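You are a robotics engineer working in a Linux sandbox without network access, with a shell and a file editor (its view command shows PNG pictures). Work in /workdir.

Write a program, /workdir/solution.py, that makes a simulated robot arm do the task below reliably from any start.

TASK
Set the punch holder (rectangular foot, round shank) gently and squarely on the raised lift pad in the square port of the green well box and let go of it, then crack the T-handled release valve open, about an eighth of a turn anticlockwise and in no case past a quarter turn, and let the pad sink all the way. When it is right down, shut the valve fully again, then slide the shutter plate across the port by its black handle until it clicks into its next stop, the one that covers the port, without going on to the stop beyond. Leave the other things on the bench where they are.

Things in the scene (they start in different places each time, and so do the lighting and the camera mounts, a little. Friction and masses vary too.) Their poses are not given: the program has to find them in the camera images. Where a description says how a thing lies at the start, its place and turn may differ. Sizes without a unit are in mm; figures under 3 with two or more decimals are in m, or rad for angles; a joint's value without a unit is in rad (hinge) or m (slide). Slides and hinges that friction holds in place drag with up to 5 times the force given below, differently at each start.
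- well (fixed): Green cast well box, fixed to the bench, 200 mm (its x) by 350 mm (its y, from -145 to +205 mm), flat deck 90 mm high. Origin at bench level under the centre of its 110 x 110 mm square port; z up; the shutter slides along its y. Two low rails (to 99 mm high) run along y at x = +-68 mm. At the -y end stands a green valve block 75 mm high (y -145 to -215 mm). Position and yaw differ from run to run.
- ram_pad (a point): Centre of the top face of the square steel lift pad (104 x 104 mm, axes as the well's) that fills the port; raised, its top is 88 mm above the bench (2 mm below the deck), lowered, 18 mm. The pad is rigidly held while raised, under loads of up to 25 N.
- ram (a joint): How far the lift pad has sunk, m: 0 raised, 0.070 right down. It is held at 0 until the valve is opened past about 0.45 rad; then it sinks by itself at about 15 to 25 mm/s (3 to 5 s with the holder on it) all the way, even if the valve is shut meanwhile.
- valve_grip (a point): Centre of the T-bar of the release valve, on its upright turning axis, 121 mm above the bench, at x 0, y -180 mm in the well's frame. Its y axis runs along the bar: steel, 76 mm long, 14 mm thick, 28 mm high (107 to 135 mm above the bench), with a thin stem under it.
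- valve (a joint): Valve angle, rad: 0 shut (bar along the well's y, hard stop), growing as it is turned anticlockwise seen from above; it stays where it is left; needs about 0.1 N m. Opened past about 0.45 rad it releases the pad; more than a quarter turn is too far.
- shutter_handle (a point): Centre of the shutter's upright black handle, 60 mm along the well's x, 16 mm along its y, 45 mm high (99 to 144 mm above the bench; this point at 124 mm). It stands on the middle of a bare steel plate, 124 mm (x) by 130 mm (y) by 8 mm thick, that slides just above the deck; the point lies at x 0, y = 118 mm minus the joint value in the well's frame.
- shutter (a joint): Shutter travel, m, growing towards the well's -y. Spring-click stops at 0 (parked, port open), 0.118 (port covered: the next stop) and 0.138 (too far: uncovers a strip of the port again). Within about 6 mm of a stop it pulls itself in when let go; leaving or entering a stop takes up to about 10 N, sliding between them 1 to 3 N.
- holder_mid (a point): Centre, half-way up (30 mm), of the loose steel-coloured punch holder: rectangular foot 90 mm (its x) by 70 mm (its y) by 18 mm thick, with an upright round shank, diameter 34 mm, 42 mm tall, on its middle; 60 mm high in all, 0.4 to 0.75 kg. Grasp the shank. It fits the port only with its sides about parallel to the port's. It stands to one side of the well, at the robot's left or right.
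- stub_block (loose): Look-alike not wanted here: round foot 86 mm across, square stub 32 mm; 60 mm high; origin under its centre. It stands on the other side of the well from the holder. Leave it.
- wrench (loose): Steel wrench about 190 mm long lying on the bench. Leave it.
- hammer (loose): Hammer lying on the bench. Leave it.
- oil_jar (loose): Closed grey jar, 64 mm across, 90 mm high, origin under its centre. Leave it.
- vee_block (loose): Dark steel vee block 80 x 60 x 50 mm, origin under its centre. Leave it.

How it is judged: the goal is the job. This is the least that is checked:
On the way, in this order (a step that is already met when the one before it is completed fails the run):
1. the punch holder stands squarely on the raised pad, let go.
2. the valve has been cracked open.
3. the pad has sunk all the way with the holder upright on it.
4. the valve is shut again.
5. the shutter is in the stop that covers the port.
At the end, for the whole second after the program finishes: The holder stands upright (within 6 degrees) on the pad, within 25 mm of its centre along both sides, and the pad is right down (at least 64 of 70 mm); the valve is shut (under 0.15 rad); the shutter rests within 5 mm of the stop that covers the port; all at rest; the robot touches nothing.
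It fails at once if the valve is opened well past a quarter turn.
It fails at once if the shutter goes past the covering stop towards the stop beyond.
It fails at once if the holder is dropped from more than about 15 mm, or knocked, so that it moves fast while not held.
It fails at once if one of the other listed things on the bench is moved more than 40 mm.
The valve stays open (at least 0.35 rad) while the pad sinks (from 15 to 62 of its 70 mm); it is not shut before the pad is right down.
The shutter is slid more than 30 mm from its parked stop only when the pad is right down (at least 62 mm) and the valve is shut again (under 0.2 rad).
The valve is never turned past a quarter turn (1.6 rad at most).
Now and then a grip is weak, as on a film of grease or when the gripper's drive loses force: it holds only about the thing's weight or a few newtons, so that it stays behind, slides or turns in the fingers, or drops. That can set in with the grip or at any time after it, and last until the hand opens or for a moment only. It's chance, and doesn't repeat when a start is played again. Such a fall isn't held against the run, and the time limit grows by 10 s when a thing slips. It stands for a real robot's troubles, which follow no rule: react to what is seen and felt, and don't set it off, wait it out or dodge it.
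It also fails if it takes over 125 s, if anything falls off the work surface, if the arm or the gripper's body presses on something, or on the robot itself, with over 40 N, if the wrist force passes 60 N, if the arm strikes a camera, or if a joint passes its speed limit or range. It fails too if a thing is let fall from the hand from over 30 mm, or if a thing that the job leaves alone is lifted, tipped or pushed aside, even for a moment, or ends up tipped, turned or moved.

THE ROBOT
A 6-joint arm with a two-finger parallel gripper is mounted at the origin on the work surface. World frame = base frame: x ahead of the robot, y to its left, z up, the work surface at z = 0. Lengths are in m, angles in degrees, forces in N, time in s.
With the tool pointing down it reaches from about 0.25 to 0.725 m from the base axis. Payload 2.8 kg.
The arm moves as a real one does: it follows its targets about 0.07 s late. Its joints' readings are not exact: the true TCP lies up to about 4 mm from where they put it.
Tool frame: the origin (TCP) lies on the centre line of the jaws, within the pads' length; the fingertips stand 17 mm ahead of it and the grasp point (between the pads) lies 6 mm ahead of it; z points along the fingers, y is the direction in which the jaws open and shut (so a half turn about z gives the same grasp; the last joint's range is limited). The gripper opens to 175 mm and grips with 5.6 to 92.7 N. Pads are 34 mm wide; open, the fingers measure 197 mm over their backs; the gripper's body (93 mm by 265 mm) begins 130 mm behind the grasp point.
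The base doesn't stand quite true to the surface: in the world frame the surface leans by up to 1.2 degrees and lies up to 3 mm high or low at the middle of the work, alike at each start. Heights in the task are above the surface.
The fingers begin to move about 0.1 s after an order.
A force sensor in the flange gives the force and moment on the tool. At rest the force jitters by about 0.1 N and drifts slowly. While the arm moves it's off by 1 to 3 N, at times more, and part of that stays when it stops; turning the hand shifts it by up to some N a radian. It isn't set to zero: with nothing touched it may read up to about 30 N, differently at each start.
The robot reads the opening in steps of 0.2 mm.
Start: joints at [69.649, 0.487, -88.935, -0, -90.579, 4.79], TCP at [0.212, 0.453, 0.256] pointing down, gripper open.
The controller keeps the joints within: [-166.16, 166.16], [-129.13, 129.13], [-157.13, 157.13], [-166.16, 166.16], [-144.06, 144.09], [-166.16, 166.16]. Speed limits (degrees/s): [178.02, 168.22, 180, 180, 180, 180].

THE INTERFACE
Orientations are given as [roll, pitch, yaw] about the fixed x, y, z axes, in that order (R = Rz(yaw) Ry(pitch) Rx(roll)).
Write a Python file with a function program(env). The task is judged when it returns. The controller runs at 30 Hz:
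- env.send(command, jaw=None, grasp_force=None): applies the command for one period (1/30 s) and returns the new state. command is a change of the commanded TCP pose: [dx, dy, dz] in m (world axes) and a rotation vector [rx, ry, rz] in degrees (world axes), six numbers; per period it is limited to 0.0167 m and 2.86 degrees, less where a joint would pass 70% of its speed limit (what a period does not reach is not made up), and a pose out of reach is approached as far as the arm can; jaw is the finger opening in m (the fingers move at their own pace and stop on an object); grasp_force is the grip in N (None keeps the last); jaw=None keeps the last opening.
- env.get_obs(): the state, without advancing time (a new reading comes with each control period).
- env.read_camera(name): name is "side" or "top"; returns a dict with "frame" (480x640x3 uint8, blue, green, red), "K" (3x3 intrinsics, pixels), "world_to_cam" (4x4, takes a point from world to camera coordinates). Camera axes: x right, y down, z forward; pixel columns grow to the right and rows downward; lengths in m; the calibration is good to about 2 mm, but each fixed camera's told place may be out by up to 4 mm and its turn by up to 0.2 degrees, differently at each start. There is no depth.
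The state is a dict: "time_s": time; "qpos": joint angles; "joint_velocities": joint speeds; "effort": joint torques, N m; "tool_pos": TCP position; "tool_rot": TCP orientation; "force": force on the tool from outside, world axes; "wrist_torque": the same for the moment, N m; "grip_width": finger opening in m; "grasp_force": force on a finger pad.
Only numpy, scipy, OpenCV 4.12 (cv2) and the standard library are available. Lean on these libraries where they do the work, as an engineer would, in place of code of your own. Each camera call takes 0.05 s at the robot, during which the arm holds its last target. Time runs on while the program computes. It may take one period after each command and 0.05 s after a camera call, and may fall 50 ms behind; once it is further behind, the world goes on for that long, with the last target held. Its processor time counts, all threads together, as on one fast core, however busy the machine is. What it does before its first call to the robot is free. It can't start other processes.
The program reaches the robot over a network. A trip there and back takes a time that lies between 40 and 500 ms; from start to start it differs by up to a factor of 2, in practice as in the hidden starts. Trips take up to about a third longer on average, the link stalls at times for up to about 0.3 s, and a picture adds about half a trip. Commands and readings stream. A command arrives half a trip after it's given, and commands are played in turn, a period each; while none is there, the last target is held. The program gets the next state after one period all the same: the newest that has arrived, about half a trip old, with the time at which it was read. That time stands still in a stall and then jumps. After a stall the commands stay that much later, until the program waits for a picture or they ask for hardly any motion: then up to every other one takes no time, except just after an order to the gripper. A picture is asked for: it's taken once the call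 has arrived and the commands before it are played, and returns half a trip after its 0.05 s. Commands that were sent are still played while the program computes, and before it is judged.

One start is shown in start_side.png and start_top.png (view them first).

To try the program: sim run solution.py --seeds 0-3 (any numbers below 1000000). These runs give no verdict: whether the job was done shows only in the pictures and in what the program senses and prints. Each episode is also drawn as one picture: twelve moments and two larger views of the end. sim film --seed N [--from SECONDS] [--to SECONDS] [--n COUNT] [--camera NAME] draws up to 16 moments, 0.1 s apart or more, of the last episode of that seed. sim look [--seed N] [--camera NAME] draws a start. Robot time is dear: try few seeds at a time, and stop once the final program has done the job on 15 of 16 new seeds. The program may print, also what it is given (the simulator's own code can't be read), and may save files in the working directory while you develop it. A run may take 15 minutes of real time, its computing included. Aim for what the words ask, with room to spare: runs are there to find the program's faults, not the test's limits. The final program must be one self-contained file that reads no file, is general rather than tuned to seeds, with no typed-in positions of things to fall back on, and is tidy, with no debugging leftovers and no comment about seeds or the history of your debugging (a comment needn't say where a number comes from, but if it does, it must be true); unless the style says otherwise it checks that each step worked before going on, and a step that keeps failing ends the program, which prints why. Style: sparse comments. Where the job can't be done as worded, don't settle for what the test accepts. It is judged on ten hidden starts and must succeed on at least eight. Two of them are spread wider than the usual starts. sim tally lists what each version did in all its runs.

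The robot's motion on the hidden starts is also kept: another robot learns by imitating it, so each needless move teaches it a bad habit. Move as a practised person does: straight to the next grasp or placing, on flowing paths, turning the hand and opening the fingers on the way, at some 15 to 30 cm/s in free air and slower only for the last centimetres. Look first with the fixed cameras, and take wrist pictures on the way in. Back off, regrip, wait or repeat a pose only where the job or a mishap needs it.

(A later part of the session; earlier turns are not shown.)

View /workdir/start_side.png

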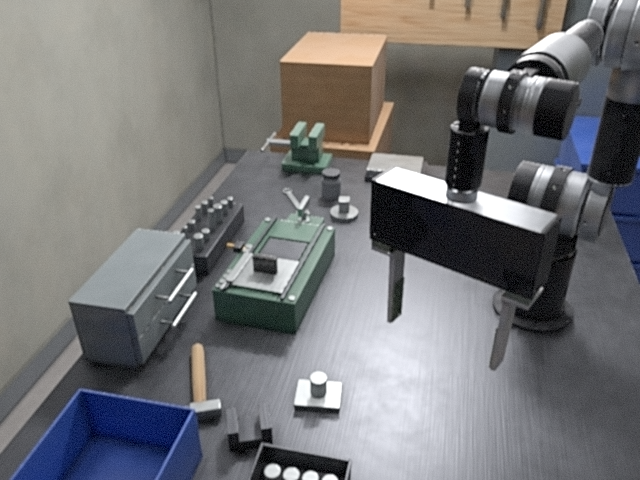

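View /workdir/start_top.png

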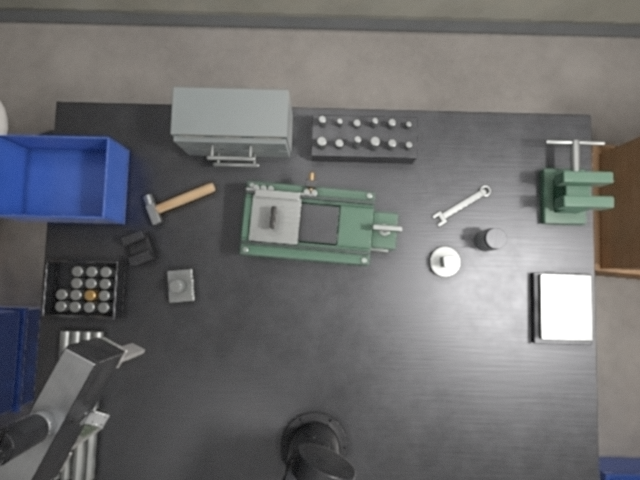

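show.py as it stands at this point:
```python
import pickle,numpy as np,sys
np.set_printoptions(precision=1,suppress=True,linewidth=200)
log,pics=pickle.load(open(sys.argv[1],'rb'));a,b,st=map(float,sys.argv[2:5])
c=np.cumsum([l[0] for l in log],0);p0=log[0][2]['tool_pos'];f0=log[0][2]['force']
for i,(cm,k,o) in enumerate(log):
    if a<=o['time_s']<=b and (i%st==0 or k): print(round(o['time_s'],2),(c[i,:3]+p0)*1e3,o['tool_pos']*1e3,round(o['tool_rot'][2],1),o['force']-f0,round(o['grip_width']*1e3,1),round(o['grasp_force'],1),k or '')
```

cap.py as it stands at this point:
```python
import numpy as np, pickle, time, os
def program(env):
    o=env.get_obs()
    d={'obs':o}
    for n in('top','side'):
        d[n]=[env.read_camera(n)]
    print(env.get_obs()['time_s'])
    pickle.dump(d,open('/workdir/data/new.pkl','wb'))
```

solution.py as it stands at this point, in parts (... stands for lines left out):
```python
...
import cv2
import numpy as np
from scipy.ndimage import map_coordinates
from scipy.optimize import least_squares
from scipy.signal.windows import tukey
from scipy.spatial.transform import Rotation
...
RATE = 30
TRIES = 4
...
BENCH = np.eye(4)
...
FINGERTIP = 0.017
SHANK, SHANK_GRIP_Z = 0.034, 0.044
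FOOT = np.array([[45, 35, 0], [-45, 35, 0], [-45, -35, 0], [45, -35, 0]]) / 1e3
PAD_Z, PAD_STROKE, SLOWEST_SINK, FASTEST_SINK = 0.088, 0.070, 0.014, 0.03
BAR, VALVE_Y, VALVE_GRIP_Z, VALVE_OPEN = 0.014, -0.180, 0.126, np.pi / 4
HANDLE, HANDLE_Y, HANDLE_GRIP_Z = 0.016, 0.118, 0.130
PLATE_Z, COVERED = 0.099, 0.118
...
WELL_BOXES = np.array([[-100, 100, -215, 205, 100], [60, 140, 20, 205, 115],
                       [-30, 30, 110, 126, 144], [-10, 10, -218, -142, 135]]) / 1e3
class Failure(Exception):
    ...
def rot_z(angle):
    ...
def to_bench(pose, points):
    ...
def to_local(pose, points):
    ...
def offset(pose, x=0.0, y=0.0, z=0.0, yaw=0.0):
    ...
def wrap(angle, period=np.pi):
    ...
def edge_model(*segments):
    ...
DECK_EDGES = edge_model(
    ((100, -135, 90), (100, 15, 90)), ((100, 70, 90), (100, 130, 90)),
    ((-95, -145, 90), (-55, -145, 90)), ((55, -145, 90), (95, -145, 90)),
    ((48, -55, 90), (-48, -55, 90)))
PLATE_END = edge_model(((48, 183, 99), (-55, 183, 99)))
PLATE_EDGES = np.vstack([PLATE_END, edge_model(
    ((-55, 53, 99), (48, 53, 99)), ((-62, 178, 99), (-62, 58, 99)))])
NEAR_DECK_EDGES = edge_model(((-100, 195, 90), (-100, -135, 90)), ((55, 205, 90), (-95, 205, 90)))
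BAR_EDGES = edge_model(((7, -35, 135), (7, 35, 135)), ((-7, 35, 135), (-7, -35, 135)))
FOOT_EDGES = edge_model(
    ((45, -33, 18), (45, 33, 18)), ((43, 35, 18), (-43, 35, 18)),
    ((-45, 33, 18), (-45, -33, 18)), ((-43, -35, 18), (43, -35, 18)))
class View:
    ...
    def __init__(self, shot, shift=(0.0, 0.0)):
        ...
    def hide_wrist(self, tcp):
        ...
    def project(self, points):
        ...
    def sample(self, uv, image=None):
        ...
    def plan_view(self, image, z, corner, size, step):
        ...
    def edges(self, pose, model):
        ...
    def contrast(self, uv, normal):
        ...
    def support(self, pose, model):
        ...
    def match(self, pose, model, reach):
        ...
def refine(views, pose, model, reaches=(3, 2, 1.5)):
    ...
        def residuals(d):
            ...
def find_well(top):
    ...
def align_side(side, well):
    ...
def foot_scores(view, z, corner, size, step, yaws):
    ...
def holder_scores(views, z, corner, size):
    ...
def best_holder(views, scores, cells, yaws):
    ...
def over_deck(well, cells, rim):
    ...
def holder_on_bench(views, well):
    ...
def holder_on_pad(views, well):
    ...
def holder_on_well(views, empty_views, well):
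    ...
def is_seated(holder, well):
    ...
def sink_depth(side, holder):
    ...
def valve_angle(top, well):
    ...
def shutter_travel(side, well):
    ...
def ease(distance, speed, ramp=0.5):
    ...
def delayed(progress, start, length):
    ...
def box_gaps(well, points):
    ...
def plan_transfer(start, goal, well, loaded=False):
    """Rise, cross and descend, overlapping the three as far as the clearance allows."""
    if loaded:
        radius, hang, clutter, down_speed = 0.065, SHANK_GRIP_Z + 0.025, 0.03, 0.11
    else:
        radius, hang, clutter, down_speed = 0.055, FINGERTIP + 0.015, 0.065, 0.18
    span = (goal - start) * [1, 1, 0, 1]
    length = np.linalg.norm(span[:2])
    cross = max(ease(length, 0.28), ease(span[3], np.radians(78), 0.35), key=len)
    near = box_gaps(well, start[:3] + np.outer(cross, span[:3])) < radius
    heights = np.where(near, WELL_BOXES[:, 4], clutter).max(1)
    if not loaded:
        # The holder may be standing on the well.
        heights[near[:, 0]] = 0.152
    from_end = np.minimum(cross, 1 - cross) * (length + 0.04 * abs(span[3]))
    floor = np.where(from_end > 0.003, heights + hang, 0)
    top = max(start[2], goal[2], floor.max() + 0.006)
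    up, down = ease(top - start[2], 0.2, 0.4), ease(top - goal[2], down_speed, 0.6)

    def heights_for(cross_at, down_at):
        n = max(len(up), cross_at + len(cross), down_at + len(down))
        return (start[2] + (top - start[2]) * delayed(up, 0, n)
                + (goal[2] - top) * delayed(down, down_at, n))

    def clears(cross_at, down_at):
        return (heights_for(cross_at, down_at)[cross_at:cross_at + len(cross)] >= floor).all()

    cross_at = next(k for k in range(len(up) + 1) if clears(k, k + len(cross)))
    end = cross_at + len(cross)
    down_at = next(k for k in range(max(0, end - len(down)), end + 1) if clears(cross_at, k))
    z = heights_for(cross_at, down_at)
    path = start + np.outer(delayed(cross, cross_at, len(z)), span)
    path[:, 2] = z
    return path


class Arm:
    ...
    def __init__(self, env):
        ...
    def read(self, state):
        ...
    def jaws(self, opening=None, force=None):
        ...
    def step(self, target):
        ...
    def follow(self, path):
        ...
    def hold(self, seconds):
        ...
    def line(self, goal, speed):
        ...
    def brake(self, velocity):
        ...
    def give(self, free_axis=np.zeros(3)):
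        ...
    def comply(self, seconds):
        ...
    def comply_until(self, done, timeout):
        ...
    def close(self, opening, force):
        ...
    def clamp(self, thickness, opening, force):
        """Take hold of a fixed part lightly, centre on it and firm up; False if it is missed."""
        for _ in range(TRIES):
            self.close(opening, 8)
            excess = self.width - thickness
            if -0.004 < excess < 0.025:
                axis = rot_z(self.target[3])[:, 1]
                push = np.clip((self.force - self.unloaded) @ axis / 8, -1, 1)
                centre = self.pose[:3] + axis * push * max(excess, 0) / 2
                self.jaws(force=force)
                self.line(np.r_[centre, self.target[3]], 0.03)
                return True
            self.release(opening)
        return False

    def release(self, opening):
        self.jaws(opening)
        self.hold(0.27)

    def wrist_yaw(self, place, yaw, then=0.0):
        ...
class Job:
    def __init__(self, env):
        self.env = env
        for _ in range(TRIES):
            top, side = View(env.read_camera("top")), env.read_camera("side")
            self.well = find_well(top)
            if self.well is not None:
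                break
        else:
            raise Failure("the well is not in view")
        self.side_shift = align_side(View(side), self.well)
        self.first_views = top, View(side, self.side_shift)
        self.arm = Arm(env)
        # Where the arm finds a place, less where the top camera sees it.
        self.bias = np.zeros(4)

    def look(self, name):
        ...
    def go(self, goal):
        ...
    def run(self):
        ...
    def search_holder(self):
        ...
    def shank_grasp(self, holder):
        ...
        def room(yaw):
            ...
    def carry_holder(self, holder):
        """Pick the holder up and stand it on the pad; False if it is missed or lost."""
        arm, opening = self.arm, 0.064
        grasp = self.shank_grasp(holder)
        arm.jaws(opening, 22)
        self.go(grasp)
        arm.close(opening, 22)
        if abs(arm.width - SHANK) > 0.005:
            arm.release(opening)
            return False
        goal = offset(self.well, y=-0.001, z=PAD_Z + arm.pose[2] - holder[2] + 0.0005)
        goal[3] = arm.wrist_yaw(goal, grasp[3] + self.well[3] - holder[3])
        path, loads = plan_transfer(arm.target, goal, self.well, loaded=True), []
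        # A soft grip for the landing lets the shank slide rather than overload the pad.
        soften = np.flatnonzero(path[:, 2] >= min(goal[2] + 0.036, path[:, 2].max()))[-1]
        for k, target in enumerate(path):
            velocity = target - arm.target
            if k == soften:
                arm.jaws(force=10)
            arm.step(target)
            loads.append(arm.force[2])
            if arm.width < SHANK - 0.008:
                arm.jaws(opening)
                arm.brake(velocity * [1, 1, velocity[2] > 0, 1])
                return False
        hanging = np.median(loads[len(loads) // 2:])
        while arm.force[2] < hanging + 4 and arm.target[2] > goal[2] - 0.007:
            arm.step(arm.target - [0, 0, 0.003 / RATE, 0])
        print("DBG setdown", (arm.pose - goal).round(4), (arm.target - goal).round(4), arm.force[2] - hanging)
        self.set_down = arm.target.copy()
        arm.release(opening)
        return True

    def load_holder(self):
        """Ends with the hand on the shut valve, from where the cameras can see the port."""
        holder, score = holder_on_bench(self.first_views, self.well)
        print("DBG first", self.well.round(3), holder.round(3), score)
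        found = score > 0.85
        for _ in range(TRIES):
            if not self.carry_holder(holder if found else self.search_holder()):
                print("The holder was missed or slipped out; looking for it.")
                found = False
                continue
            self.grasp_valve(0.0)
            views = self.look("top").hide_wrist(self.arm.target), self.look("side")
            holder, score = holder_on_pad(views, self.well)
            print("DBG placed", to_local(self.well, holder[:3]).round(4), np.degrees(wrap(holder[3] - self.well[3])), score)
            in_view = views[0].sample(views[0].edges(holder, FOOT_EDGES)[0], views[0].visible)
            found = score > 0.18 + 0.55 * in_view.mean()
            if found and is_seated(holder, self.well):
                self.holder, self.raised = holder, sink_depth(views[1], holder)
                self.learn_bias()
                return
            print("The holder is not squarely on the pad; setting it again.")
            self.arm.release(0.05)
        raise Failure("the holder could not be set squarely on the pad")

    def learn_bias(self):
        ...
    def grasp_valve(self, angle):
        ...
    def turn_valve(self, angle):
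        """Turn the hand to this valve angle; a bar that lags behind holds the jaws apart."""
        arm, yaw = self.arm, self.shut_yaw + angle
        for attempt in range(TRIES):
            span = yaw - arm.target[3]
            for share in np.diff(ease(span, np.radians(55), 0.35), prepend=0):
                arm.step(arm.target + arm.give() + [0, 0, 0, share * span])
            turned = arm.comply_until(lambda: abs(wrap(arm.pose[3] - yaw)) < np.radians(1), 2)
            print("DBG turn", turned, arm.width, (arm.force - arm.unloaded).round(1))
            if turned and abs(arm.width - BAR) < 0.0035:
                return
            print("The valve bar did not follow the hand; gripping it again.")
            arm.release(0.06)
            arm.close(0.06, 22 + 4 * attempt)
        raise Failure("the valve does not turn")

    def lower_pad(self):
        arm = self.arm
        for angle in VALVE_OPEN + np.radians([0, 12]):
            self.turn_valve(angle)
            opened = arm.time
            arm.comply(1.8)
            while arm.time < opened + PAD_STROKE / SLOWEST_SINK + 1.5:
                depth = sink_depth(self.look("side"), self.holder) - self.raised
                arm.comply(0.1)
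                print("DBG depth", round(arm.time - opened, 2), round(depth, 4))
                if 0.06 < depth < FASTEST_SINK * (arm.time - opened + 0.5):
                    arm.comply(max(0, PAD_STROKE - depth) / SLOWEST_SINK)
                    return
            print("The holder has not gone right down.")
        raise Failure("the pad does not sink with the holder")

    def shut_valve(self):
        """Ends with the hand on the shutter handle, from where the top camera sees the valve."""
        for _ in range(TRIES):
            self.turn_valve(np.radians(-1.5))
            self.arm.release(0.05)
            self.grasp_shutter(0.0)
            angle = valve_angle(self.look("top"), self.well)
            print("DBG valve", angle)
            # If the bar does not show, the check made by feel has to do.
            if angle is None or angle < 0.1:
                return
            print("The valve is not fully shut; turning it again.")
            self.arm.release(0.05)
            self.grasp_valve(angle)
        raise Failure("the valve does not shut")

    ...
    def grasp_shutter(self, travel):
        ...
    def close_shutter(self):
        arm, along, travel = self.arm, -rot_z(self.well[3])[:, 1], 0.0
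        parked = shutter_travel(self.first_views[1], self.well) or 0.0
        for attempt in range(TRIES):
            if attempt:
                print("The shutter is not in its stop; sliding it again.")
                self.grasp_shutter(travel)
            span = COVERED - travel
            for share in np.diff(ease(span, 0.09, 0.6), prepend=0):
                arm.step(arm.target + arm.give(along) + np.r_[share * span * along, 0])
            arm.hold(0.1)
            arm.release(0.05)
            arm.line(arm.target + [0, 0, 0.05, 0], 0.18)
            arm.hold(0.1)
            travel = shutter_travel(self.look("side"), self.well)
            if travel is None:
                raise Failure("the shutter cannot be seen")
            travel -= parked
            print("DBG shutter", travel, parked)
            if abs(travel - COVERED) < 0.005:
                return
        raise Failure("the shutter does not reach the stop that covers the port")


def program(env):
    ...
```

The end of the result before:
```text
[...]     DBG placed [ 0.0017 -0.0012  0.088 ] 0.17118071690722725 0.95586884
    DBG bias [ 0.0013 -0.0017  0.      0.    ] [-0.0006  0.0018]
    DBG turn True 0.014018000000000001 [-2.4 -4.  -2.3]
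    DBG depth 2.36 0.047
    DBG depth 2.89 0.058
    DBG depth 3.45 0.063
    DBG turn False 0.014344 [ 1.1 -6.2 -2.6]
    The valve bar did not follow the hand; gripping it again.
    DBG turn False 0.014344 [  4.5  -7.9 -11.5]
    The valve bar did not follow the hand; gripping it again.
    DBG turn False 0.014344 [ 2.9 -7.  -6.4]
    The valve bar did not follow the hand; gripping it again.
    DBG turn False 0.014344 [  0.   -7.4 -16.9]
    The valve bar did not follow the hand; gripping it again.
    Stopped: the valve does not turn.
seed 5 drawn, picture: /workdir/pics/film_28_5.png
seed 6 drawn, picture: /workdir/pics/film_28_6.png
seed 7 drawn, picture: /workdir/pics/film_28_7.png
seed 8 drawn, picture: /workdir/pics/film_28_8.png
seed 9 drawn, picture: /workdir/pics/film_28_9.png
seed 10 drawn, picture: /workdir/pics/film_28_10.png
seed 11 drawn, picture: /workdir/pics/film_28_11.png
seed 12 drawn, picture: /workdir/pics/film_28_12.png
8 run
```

```bash
cd /workdir; cat > yw.py <<'E'
import pickle,numpy as np,sys
np.set_printoptions(precision=2,suppress=True,linewidth=200)
log,pics=pickle.load(open(sys.argv[1],'rb'))
c=np.cumsum([l[0] for l in log],0);y0=log[0][2]['tool_rot'][2];t0=log[0][2]['wrist_torque'][2]
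print(abs(np.array([l[0] for l in log])).max(0))
for i,(cm,k,o) in enumerate(log[:720]):
    if i%12==0 or k: print(round(o['time_s'],2),round(c[i,5]+y0,2),o['tool_rot'],round(o['wrist_torque'][2]-t0,2),round(o['grip_width']*1e3,1),k or '')
E
python3 yw.py logs/1799218226920725801.pkl; python3 yw.py logs/1799218234597115833.pkl | tail -32
```

```text
[0.01 0.01 0.01 0.03 0.02 3.12]
1.07 64.83 [-180.      0.07   64.86] 0.0 174.9 {'jaw': 0.064, 'grasp_force': 22}
1.47 47.65 [-180.      0.07   64.74] -0.01 173.1 
1.88 11.95 [179.78  -0.05  46.23] -0.32 76.3 
2.27 -8.02 [179.84  -0.42  11.78] -1.0 64.1 
2.67 -8.17 [179.85  -0.47  -6.66] -1.32 64.1 
2.87 -8.17 [179.82  -0.43  -6.82] -1.32 64.1 {'jaw': 0.0, 'grasp_force': 22}
3.08 -8.17 [179.69  -0.36  -6.8 ] -1.32 64.1 
3.48 -8.17 [179.75  -0.46  -6.79] -1.32 33.6 
3.87 -8.18 [179.75  -0.46  -6.79] -1.3 33.6 
4.28 -11.23 [179.46  -0.24  -6.83] -1.3 33.6 
4.67 -17.51 [179.56  -0.35  -9.95] -1.36 33.6 
5.07 -23.8 [179.72  -0.52 -16.22] -1.46 33.6 
5.47 -30.09 [179.79  -0.65 -22.53] -1.53 33.6 
5.88 -34.95 [179.76  -0.68 -28.96] -1.61 33.6 
6.08 -35.24 [179.62  -0.49 -32.01] -1.63 33.6 {'jaw': None, 'grasp_force': 10}
6.28 -35.24 [179.65  -0.54 -33.71] -1.66 33.6 
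6.67 -35.24 [179.82  -0.51 -33.81] -1.68 33.7 
7.08 -35.24 [179.82  -0.5  -33.82] -1.66 33.7 
7.47 -35.24 [179.82  -0.5  -33.86] -1.67 33.7 
7.71 -35.24 [179.83  -0.51 -33.86] -1.64 33.7 {'jaw': 0.064, 'grasp_force': None}
7.88 -35.24 [179.83  -0.52 -33.86] -1.64 33.7 
7.97 -35.24 [179.83  -0.53 -33.86] -1.66 33.7 {'jaw': 0.05, 'grasp_force': None}
8.27 -35.24 [179.83  -0.52 -33.86] -1.65 60.8 
8.68 -44.77 [179.74  -0.36 -33.87] -1.66 50.0 
9.07 -80.61 [-179.94   -0.71  -44.79] -1.74 50.0 
9.47 -98.14 [-179.65   -0.64  -78.74] -1.76 50.0 
9.87 -98.17 [-179.54   -0.55  -94.71] -1.61 50.0 
10.14 -98.17 [-179.82   -0.45  -94.8 ] -1.61 50.0 {'jaw': 0.0, 'grasp_force': 8}
10.28 -98.17 [-179.87   -0.43  -94.8 ] -1.61 50.0 
10.68 -98.17 [-179.79   -0.45  -94.77] -1.62 22.7 
10.84 -98.17 [-179.4    -0.5   -94.78] -1.73 14.0 {'jaw': None, 'grasp_force': 22}
11.07 -98.17 [-179.4    -0.5   -94.78] -1.73 14.0 
12.5 -95.49 [-179.81   -0.48  -94.75] -1.76 14.0 
12.89 -75.67 [-179.83   -0.49  -91.58] -1.87 14.0 
13.3 -55.86 [-179.98   -0.54  -71.35] -1.87 14.0 
13.7 -53.17 [179.86  -0.54 -52.11] -1.86 14.0 
14.1 -53.17 [179.83  -0.53 -49.77] -1.84 14.0 
14.5 -53.17 [179.83  -0.53 -49.77] -1.85 14.0 
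14.9 -53.17 [179.83  -0.53 -49.77] -1.85 14.0 
15.29 -53.17 [179.83  -0.53 -49.77] -1.84 14.0 
16.73 -53.17 [179.83  -0.53 -49.77] -1.84 14.0 
17.13 -54.21 [179.83  -0.53 -49.77] -1.85 14.0 
17.53 -72.87 [179.84  -0.53 -51.34] -1.61 14.0 
17.93 -94.04 [179.97  -0.55 -70.38] -1.61 14.0 
18.33 -99.67 [-179.91   -0.52  -91.26] -1.5 14.0 
18.73 -99.67 [-179.88   -0.51  -96.17] -1.48 14.0 
19.13 -99.67 [-179.88   -0.51  -96.18] -1.47 14.0 
19.52 -99.67 [-179.88   -0.51  -96.17] -1.46 14.0 
19.93 -99.67 [-179.88   -0.51  -96.17] -1.47 14.0 
20.23 -99.67 [-179.88   -0.51  -96.18] -1.47 14.0 {'jaw': 0.06, 'grasp_force': None}
20.32 -99.67 [-179.88   -0.51  -96.17] -1.47 14.0 
20.5 -99.67 [-179.88   -0.51  -96.17] -1.46 14.0 {'jaw': 0.0, 'grasp_force': 22}
20.72 -99.67 [179.98  -0.46 -96.18] -1.59 29.7 
21.12 -99.67 [-179.87   -0.46  -96.2 ] -1.5 14.0 
21.53 -99.67 [-179.85   -0.47  -96.2 ] -1.51 14.0 
21.93 -99.67 [-179.81   -0.48  -96.24] -1.48 14.0 
22.33 -99.67 [-179.8    -0.48  -96.25] -1.5 14.0 
22.73 -99.67 [-179.8    -0.48  -96.25] -1.49 14.0 
23.13 -99.67 [-179.8    -0.48  -96.25] -1.49 14.0 
23.53 -99.67 [-179.8    -0.48  -96.25] -1.49 14.0 {'jaw': 0.06, 'grasp_force': None}
23.8 -99.67 [-179.8    -0.48  -96.25] -1.5 14.0 {'jaw': 0.0, 'grasp_force': 26}
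23.93 -99.67 [-179.79   -0.47  -96.27] -1.6 14.8 
24.33 -99.67 [-179.66   -0.46  -96.28] -1.59 32.4 
24.73 -99.67 [-179.72   -0.45  -96.28] -1.59 14.0 
25.13 -99.67 [-179.72   -0.45  -96.28] -1.58 14.0 
25.53 -99.67 [-179.73   -0.45  -96.28] -1.6 14.0 
25.93 -99.67 [-179.73   -0.45  -96.28] -1.6 14.0 
26.33 -99.67 [-179.73   -0.45  -96.28] -1.62 14.0 
26.73 -99.67 [-179.73   -0.45  -96.28] -1.61 14.0 
26.83 -99.67 [-179.73   -0.45  -96.28] -1.6 14.0 {'jaw': 0.06, 'grasp_force': None}
27.09 -99.67 [-179.73   -0.45  -96.28] -1.61 14.0 {'jaw': 0.0, 'grasp_force': 30}
14.72 -61.84 [-179.93   -0.47  -78.15] 1.52 14.0 
15.12 -54.93 [179.9   -0.47 -57.99] 1.51 14.0 
15.52 -54.93 [179.87  -0.46 -53.98] 1.51 14.0 
15.92 -54.93 [179.87  -0.46 -53.98] 1.49 14.0 
16.32 -54.93 [179.87  -0.46 -53.98] 1.5 14.0 
16.72 -54.93 [179.87  -0.46 -53.98] 1.5 14.0 
18.01 -54.93 [179.87  -0.46 -53.98] 1.49 14.0 
18.86 -54.93 [179.87  -0.46 -53.98] 1.48 14.0 
19.27 -55.96 [179.87  -0.46 -53.98] 1.49 14.0 
19.67 -74.63 [179.89  -0.46 -57.03] 1.76 14.0 
20.07 -95.8 [-179.94   -0.47  -77.22] 1.88 14.0 
20.47 -101.43 [-179.78   -0.42  -97.36] 1.87 14.0 
20.87 -101.43 [-179.77   -0.42 -100.25] 2.6 14.3 
21.27 -101.43 [-179.77   -0.42 -100.25] 2.6 14.3 
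21.66 -101.43 [-179.77   -0.42 -100.25] 2.59 14.3 
22.07 -101.43 [-179.77   -0.42 -100.25] 2.6 14.3 
22.37 -101.43 [-179.77   -0.42 -100.25] 2.59 14.3 {'jaw': 0.06, 'grasp_force': None}
22.47 -101.43 [-179.77   -0.42 -100.25] 2.59 14.3 
22.62 -101.43 [-179.77   -0.42 -100.25] 2.59 14.3 {'jaw': 0.0, 'grasp_force': 22}
22.87 -101.43 [-179.88   -0.34 -100.38] 1.74 45.8 
23.27 -101.43 [-179.79   -0.34 -100.36] 2.31 14.3 
23.67 -101.43 [-179.8    -0.35 -100.35] 2.31 14.3 
24.06 -101.43 [-179.79   -0.39 -100.34] 2.31 14.3 
24.46 -101.43 [-179.8    -0.4  -100.34] 2.32 14.3 
24.87 -101.43 [-179.8    -0.4  -100.34] 2.32 14.3 
25.26 -101.43 [-179.79   -0.4  -100.34] 2.31 14.3 
25.6 -101.43 [-179.8    -0.4  -100.34] 2.31 14.3 {'jaw': 0.06, 'grasp_force': None}
25.67 -101.43 [-179.8    -0.4  -100.34] 2.31 14.3 
25.86 -101.43 [-179.79   -0.4  -100.34] 2.32 14.3 {'jaw': 0.0, 'grasp_force': 26}
26.06 -101.43 [-179.84   -0.39 -100.4 ] 1.74 35.7 
26.47 -101.43 [-179.8    -0.39 -100.35] 2.41 14.3 
26.87 -101.43 [-179.8    -0.39 -100.34] 2.41 14.3
```

```bash
cd /workdir; python3 show.py logs/1799218229071342433.pkl 9.5 14 2; python3 - <<'E'
import pickle,glob,numpy as np
for f in sorted(glob.glob('/workdir/logs/*.pkl')):
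    log,p=pickle.load(open(f,'rb'));F=np.array([l[2]['force'] for l in log]);F-=F[0];n=np.linalg.norm(F,axis=1);i=n.argmax()
    print(f[-12:],log[i][2]['time_s'].__round__(1),F[i].round(),log[i][2]['grip_width'])
E
```

```text
9.5 [ 581.8 -243.4  190.5] [ 574.6 -197.1  193.7] -46.6 [ 1.1  2.6 -2. ] 50.0 0.0 
9.57 [ 583.1 -250.7  189.3] [ 576.2 -206.3  193.8] -51.7 [-1.1  1.7 -0.4] 50.0 0.0 
9.62 [ 584.  -255.5  186.6] [ 577.7 -214.4  193.8] -56.1 [-1.4  3.  -0.9] 50.0 0.0 
9.7 [ 584.4 -257.7  181.9] [ 579.6 -224.7  193.9] -61.8 [-0.1  1.4 -1.1] 50.0 0.0 
9.77 [ 584.5 -258.2  175.5] [ 581.3 -233.9  194. ] -66.9 [-0.1  2.6  0.2] 50.0 0.0 
9.83 [ 584.5 -258.3  167.6] [ 583.  -242.8  193.7] -71.6 [-0.3  1.1  1.5] 50.0 0.0 
9.88 [ 584.6 -258.3  158.9] [ 584.1 -248.6  192.9] -74.6 [-1.4  0.8  1.6] 50.0 0.0 
9.96 [ 584.6 -258.4  150.2] [ 584.2 -254.5  190. ] -77.8 [0.4 2.4 2. ] 50.0 0.0 
10.03 [ 584.6 -258.4  142.3] [ 584.3 -257.2  186.1] -79.2 [-0.7  2.7  1.7] 50.0 0.0 
10.1 [ 584.6 -258.5  135.8] [ 585.8 -258.3  179.7] -79.7 [2.2 4.9 1.9] 50.0 0.0 
10.16 [ 584.7 -258.5  131.1] [ 585.7 -258.2  172.4] -79.8 [0.4 3.7 1.9] 50.0 0.0 
10.22 [ 584.7 -258.5  128.4] [ 585.1 -258.   162.7] -79.8 [ 0.4  2.8 -0.3] 50.0 0.0 
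10.28 [ 584.7 -258.5  127.1] [ 584.8 -257.9  154.1] -79.8 [0.5 2.6 0.2] 50.0 0.0 
10.37 [ 584.7 -258.5  126.9] [ 584.4 -257.8  143. ] -79.8 [-0.5  3.2 -2. ] 50.0 0.0 
10.39 [ 584.7 -258.5  126.9] [ 584.4 -257.8  140.2] -79.8 [ 0.2  3.  -1. ] 50.0 0.0 {'jaw': 0.0, 'grasp_force': 8}
10.43 [ 584.7 -258.5  126.9] [ 584.3 -257.8  136.8] -79.8 [ 0.1  3.3 -0.7] 50.0 0.0 
10.49 [ 584.7 -258.5  126.9] [ 584.2 -258.   131.7] -79.8 [ 0.4  3.7 -0.7] 50.0 0.0 
10.57 [ 584.7 -258.5  126.9] [ 584.3 -258.2  128.5] -79.8 [ 0.5  3.4 -0.8] 50.0 0.0 
10.63 [ 584.7 -258.5  126.9] [ 584.5 -258.4  127.6] -79.8 [ 0.   2.9 -0.3] 50.0 0.0 
10.68 [ 584.7 -258.5  126.9] [ 584.7 -258.5  127.5] -79.8 [0.3 3.2 0.7] 50.0 0.0 
10.76 [ 584.7 -258.5  126.9] [ 584.7 -258.6  127.5] -79.8 [-0.   2.9  0.3] 48.2 0.0 
10.83 [ 584.7 -258.5  126.9] [ 584.7 -258.6  127.5] -79.8 [0.  2.9 0.2] 34.4 0.0 
10.9 [ 584.7 -258.5  126.9] [ 587.6 -258.5  127.5] -79.8 [16.5 10.4 -6. ] 22.5 8.3 
10.97 [ 584.7 -258.5  126.9] [ 588.8 -258.4  127.5] -79.7 [15.6  6.2 -6.2] 19.7 8.0 
11.03 [ 584.7 -258.5  126.9] [ 588.9 -258.4  127.5] -79.7 [15.7  6.4 -7.3] 19.6 8.0 {'jaw': None, 'grasp_force': 22}
11.1 [ 584.8 -258.5  126.9] [ 588.9 -258.4  127.5] -79.7 [15.5  6.3 -7. ] 19.6 8.0 
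11.16 [ 585.3 -258.5  126.9] [ 588.9 -258.4  127.5] -79.7 [15.8  6.2 -6.8] 19.6 8.0 
11.22 [ 586.1 -258.4  127. ] [ 588.9 -258.4  127.5] -79.7 [15.6  6.1 -7. ] 19.6 8.0 
11.29 [ 587.2 -258.3  127.1] [ 591.3 -258.   127.5] -79.7 [ 48.   14.2 -16.1] 14.0 32.1 
11.37 [ 588.5 -258.2  127.2] [ 591.4 -257.9  127.5] -79.7 [17.6  5.9 -5.5] 14.2 22.1 
11.43 [ 589.6 -258.1  127.3] [ 591.5 -257.9  127.4] -79.7 [17.2  6.1 -2.4] 14.2 22.1 
11.5 [ 590.6 -258.   127.4] [ 591.5 -257.9  127.4] -79.7 [15.5  6.5 -1.7] 14.0 22.0 
11.57 [ 591.2 -257.9  127.5] [ 591.5 -257.9  127.4] -79.7 [12.9  6.1 -0.7] 14.0 22.0 
11.62 [ 591.5 -257.9  127.5] [ 591.6 -257.9  127.4] -79.7 [10.7  6.1 -0.2] 14.0 22.0 
11.7 [ 591.6 -257.9  127.5] [ 591.6 -258.   127.4] -79.7 [5.9 6.  1.8] 14.0 22.0 
12.66 [ 591.6 -257.9  127.5] [ 591.8 -257.9  127.5] -79.8 [  3.8   1.2 -11.5] 14.0 22.1 
12.72 [ 591.7 -257.9  127.4] [ 591.8 -257.9  127.5] -79.8 [  4.4   0.5 -12.2] 14.0 22.1 
12.8 [ 591.7 -257.9  127.4] [ 591.7 -257.9  127.5] -79.8 [  4.6  -0.3 -13.6] 14.0 22.1 
12.87 [ 591.7 -257.9  127.4] [ 591.7 -257.9  127.5] -79.8 [  4.7  -0.1 -13.4] 14.0 22.1 
12.93 [ 591.7 -257.9  127.4] [ 591.7 -257.9  127.5] -79.8 [  4.5   0.2 -13.2] 14.0 22.1 
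12.99 [ 591.7 -257.9  127.3] [ 591.7 -257.9  127.5] -79.6 [  4.6  -0.2 -13.3] 14.0 22.0 
13.06 [ 591.7 -257.9  127.3] [ 591.8 -257.9  127.6] -78.8 [  3.8   0.5 -13.3] 14.0 22.0 
13.13 [ 591.8 -257.9  127.3] [ 591.8 -257.9  127.6] -76.7 [  3.6  -0.2 -12.9] 14.0 22.0 
13.2 [ 591.8 -257.9  127.3] [ 591.8 -257.9  127.6] -74.0 [  4.6  -0.2 -13.9] 14.0 22.0 
13.26 [ 591.8 -257.9  127.3] [ 591.8 -257.9  127.6] -71.2 [  4.8  -0.1 -13.3] 14.0 22.0 
13.32 [ 591.8 -257.9  127.3] [ 591.8 -257.9  127.6] -67.8 [  7.    0.8 -14.7] 14.0 22.0 
13.39 [ 591.8 -257.9  127.3] [ 591.9 -257.9  127.6] -64.3 [  7.1   1.  -14.2] 14.0 22.0 
13.46 [ 591.9 -257.9  127.3] [ 591.9 -257.9  127.6] -60.9 [  7.5   1.4 -15. ] 14.0 22.0 
13.53 [ 591.9 -257.9  127.3] [ 591.9 -257.8  127.6] -57.1 [  7.9   0.8 -14.4] 14.0 22.0 
13.59 [ 591.9 -257.9  127.3] [ 591.9 -257.8  127.6] -54.2 [  8.    1.4 -14.2] 14.0 22.0 
13.67 [ 591.9 -257.9  127.3] [ 591.9 -257.8  127.6] -50.4 [  9.5   1.5 -15. ] 14.0 22.0 
13.72 [ 592.  -257.8  127.3] [ 592.  -257.8  127.6] -47.4 [  9.2   1.  -15. ] 14.0 22.0 
13.8 [ 592.  -257.8  127.3] [ 592.  -257.8  127.6] -43.5 [  9.2   2.1 -15. ] 14.0 22.0 
13.87 [ 592.  -257.8  127.3] [ 592.  -257.8  127.6] -40.3 [ 10.6   1.5 -15.4] 14.0 22.0 
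13.93 [ 592.1 -257.8  127.3] [ 592.  -257.7  127.6] -38.0 [ 10.5   2.  -15.5] 14.0 22.0 
14.0 [ 592.1 -257.8  127.3] [ 592.  -257.7  127.6] -36.1 [ 10.9   1.4 -15.3] 14.0 22.0 
39557067.pkl 12.3 [18. -7. -6.] 0.015159
39951287.pkl 10.4 [-16.  -6.  11.] 0.014344
39987687.pkl 11.8 [-17.   9.  20.] 0.014181000000000001
78749787.pkl 13.8 [-25.  -6.  17.] 0.014018000000000001
17209633.pkl 13.1 [19. -8. -9.] 0.015322
61839388.pkl 28.0 [  8.  -6. -28.] 0.015974000000000002
23415577.pkl 11.4 [24. 10. -6.] 0.01467
37188604.pkl 28.8 [ 15.  -1. -23.] 0.016137000000000002
13271648.pkl 14.3 [-22.  -3.  15.] 0.014181000000000001
20725801.pkl 10.7 [19. -2. -7.] 0.016137000000000002
71342433.pkl 11.3 [ 48.  14. -16.] 0.014018000000000001
97115833.pkl 31.6 [  2.  -6. -18.] 0.014344
```

```bash
cd /workdir; python3 - <<'E'
s=open('solution.py').read()
def rep(a,b):
    global s
    assert s.count(a)==1,(s.count(a),a)
    s=s.replace(a,b)
rep('''    cross = max(ease(length, 0.28), ease(span[3], np.radians(78), 0.35), key=len)
''','''    # Both at most 0.27 m/s and 80 degrees/s.
    cross = ease(max(length, abs(span[3]) * 0.27 / np.radians(80)), 0.27, 0.45)
''')
rep('''                self.jaws(force=force)
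                self.line(np.r_[centre, self.target[3]], 0.03)
''','''                self.line(np.r_[centre, self.target[3]], 0.03)
                self.hold(0.07 if excess < 0.001 else 0.2)
                self.jaws(force=force)
''')
rep('''            self.release(opening)
        return False

    def release(self, opening):
        self.jaws(opening)
        self.hold(0.27)
''','''            self.reopen(opening)
        return False

    def release(self, opening):
        self.jaws(opening)
        self.hold(0.27)

    def reopen(self, opening):
        """Open the jaws and wait until they are seen to be open."""
        self.release(opening)
        for _ in range(2 * RATE):
            if abs(self.width - opening) < 0.003:
                break
            self.step(self.target)
''')
rep('''            arm.release(0.06)
            arm.close(0.06, 22 + 4 * attempt)
''','''            opening = max(0.05, arm.width + 0.012)
            arm.reopen(opening)
            arm.close(opening, 22)
''')
rep('''        for attempt in range(TRIES):
            span = yaw''','''        for _ in range(TRIES):
            span = yaw''')
rep('''            turned = arm.comply_until(lambda: abs(wrap(arm.pose[3] - yaw)) < np.radians(1), 2)
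''','''            turned = arm.comply_until(lambda: abs(wrap(arm.pose[3] - yaw)) < np.radians(3), 2)
''')
rep("np.radians(-1.5)","np.radians(-2)")
open('solution.py','w').write(s)

# fault-injected copy
f=s
def r2(a,b):
    global f
    assert f.count(a)==1,a
    f=f.replace(a,b)
r2("        arm.close(opening, 22)\n        if abs(arm.width - SHANK)","        self.n=getattr(self,'n',0)+1\n        arm.close(opening, 22)\n        if self.n==1: arm.release(opening)\n        if self.n>1 and abs(arm.width - SHANK)")
r2("            if arm.width < SHANK - 0.008:","            if arm.width < SHANK - 0.008 or (self.n==1 and arm.pose[2]>.08):")
r2("        path, loads = plan","        if self.n==2: goal=offset(self.well,y=-.085,x=.01,z=goal[2]+.002,yaw=goal[3]-self.well[3]+.2)\n        if self.n==3: goal+=[.004,-.004,.002,.4]\n        path, loads = plan")
r2("        self.set_down = arm.target.copy()\n        arm.release(opening)\n","        self.set_down = arm.target.copy()\n        arm.release(opening)\n        if self.n==2: return False\n")
r2("            self.turn_valve(np.radians(-2))","            self.m=getattr(self,'m',0)+1\n            self.turn_valve(np.radians(-2 if self.m>1 else 20))")
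r2("            span = COVERED - travel","            span = COVERED - travel - (.04 if attempt==0 else 0)")
open('fault.py','w').write(f+open('harness.txt').read())
E
sim run fault.py --seeds 10; sim run fault.py --seeds 12
```

```text
seed 10: ran (69.21 s, 0.53 s of it while the program computed)
  peaks (forces smoothed over 0.04 s; joint_speed as a share of its limit): {'wrist_N': 18.9, 'joint_speed': 0.36}
  printed:
    /workdir/logs/1799218392406564157.pkl
    DBG first [ 0.557 -0.107  0.    -0.143] [0.402 0.337 0.    0.33 ] 1.3338981
    The holder was missed or slipped out; looking for it.
    DBG search [0.4024 0.3342 0.     0.33  ] 1.3154566
    DBG setdown [0.0002 0.0003 0.0009 0.0001] [ 0.    -0.    -0.001 -0.   ] 5.552205237985678
    The holder was missed or slipped out; looking for it.
    DBG search [ 0.5519 -0.1922  0.088   0.0609] 1.1941793
    DBG setdown [ 0.0002  0.0002 -0.0036  0.0001] [ 0.     -0.     -0.0056 -0.    ] 6.03354512160459
    DBG placed [ 0.0045 -0.005   0.088 ] 22.72670107073165 1.2325606
    The holder is not squarely on the pad; setting it again.
    DBG setdown [ 0.0005  0.0002 -0.0016  0.0001] [ 0.      0.     -0.0037  0.    ] 5.0180147904753625
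    DBG placed [-0.0009 -0.0027  0.088 ] -0.30089929885410255 1.1840408
    DBG bias [0.0028 0.0005 0.     0.    ] [0.002  0.0029]
    DBG turn True 0.014018000000000001 [ 12.7   1.5 -11.4]
    DBG depth 2.43 0.052
    DBG depth 3.04 0.065
    DBG turn True 0.014018000000000001 [ 2.6 -3.7 -9.6]
    DBG handle [0.0001 0.0009 0.0005]
    DBG valve 0.32744952340069244
    The valve is not fully shut; turning it again.
    DBG turn True 0.014018000000000001 [0.9 1.8 2.2]
    DBG handle [0.0001 0.0006 0.0006]
    DBG valve -0.003537471146925847
    DBG shutter 0.07862621052047146 -0.0014363758201685454
    The shutter is not in its stop; sliding it again.
    DBG handle [0.0001 0.0005 0.0004]
    DBG shutter 0.11812063183424387 -0.0014363758201685454
    Done: holder lowered, valve shut, port covered.
seed 10 drawn, picture: /workdir/pics/film_29_10.png
1 run
seed 12: ran (70.82 s, 0.5 s of it while the program computed)
  peaks (forces smoothed over 0.04 s; joint_speed as a share of its limit): {'wrist_N': 13.62, 'joint_speed': 0.53}
  printed:
    /workdir/logs/1799218600350116113.pkl
    DBG first [ 0.521  0.088  0.    -0.173] [ 0.536 -0.346  0.     0.339] 1.2461563
    The holder was missed or slipped out; looking for it.
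    DBG search [ 0.5364 -0.343   0.      0.3431] 1.2345945
    DBG setdown [ 0.0003  0.0003 -0.0003  0.0001] [ 0.     -0.     -0.0022  0.    ] 4.041608319832718
    The holder was missed or slipped out; looking for it.
    DBG search [0.5184 0.0021 0.088  0.0398] 1.2653474
    DBG setdown [ 0.0003  0.0003 -0.0036  0.0001] [ 0.     -0.     -0.0054 -0.    ] 4.427062596327255
    DBG placed [ 0.0053 -0.0029  0.088 ] 22.601519799674698 0.96691525
    The holder is not squarely on the pad; setting it again.
    DBG setdown [ 0.0003  0.0004 -0.0011  0.    ] [ 0.      0.     -0.0031  0.    ] 4.156243374360077
    DBG placed [-0.0004 -0.      0.088 ] -0.19225249685585805 0.9576332
    DBG bias [ 0.0013 -0.0016  0.      0.    ] [-0.0008  0.0018]
    DBG turn True 0.014018000000000001 [-0.3 -5.3 -6.5]
    DBG depth 2.34 0.046
    DBG depth 2.89 0.057
    DBG depth 3.43 0.063
    DBG turn True 0.014018000000000001 [ 3.1 -3.  -7.4]
    DBG handle [0.0002 0.0009 0.0006]
    DBG valve 0.33414573948463216
    The valve is not fully shut; turning it again.
    DBG turn True 0.014018000000000001 [-2.9  1.9  0.4]
    DBG handle [0.     0.0011 0.0006]
    DBG valve 0.019344474090301877
    DBG shutter 0.0780714386951459 -0.004204126532162533
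    The shutter is not in its stop; sliding it again.
    DBG handle [0.0001 0.0003 0.0004]
    DBG shutter 0.11780957419233719 -0.004204126532162533
    Done: holder lowered, valve shut, port covered.
seed 12 drawn, picture: /workdir/pics/film_30_12.png
1 run
```

```bash
cd /workdir; cat > t5.py <<'E'
from solution import *
import pickle,glob
log,pics=pickle.load(open('logs/1799218234597115833.pkl','rb'))
top0=View(pics[0][3]);w=find_well(top0);sh=align_side(View(pics[1][3]),w)
V=View(pics[2][3]).hide_wrist(offset(w,y=VALVE_Y,z=.126)),View(pics[3][3],sh);h,s=holder_on_pad(V,w)
row=[]
for n,i,t,r in pics[3:]:
    v=View(r,sh);print(sink_depth(v,h));c=v.project(to_bench(w,[0,0,.1])).astype(int)-[40,40]
    row.append(cv2.resize(r['frame'][c[1]:c[1]+80,c[0]:c[0]+80],(400,400),interpolation=cv2.INTER_CUBIC))
cv2.imwrite('z.png',np.hstack(row))
E
python3 t5.py
```

View /workdir/z.png

```text
1.3877787807814457e-17
0.047000000000000056
0.058000000000000065
0.06300000000000007
```

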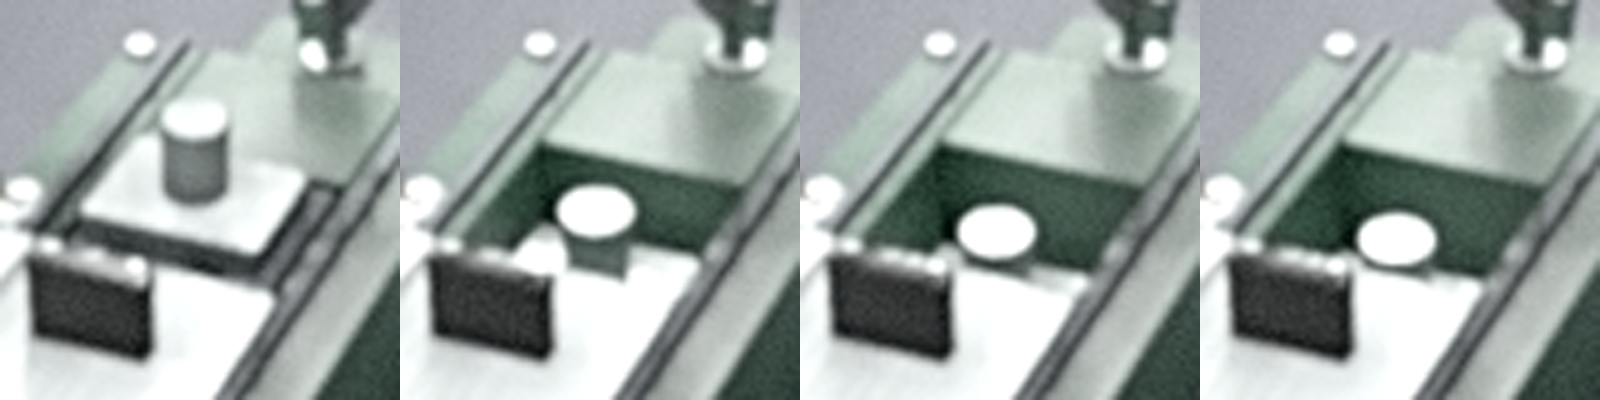

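```bash
cd /workdir; python3 - <<'E'
s=open('solution.py').read()
def rep(a,b):
    global s
    assert s.count(a)==1,(s.count(a),a)
    s=s.replace(a,b)
rep("self.holder, self.raised = holder, sink_depth(views[1], holder)","self.holder = holder")
rep("self.holder) - self.raised","self.holder)")
rep("if 0.06 < depth","if 0.054 < depth")
open('solution.py','w').write(s)
E
sed -i "s#'/workdir/data/new.pkl'#'/workdir/data/n%d.pkl'%time.time_ns()#" cap.py; sim run cap.py --seeds 20-43 | tail -1
cat > t6.py <<'E'
from solution import *
import pickle,glob
np.set_printoptions(precision=3,suppress=True,linewidth=200)
ims=[]
for f in sorted(glob.glob('data/n*.pkl')):
    d=pickle.load(open(f,'rb'))
    top=View(d['top'][0]);w=find_well(top);sh=align_side(View(d['side'][0]),w);V=top,View(d['side'][0],sh)
    h,s=holder_on_bench(V,w)
    print(w,sh,h,round(s,2),to_local(w,h[:3])[:2],round(top.support(w,PLATE_EDGES),2),round(V[1].support(w,PLATE_EDGES),2),round(shutter_travel(V[1],w),4),valve_angle(top,w))
    im=cv2.resize(d['top'][0]['frame'][150:330,110:510],None,fx=1.25,fy=1.25)
    for p,m in((w,np.vstack([DECK_EDGES,PLATE_EDGES])),(h,FOOT_EDGES)):
        for u in top.edges(p,m)[0]: cv2.circle(im,tuple(((u-[110,150]+.5)*1.25).astype(int)),0,(0,0,255),-1)
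    ims.append(im)
cv2.imwrite('z.png',np.vstack([np.hstack(ims[k:k+4]) for k in range(0,24,4)]))
E
python3 t6.py
```

View /workdir/z.png

```text
24 run
[ 0.602 -0.096  0.     0.009] [-1.73  0.25] [ 0.426 -0.392  0.     0.308] 1.09 [-0.179 -0.295] 1.0 0.67 -0.0024 0.010034453459057882
Traceback (most recent call last):
  File "/workdir/t6.py", line 9, in <module>
    print(w,sh,h,round(s,2),to_local(w,h[:3])[:2],round(top.support(w,PLATE_EDGES),2),round(V[1].support(w,PLATE_EDGES),2),round(shutter_travel(V[1],w),4),valve_angle(top,w))
                                                                                                                           ~~~~~^^^^^^^^^^^^^^^^^^^^^^^^^^
TypeError: type NoneType doesn't define __round__ method
```

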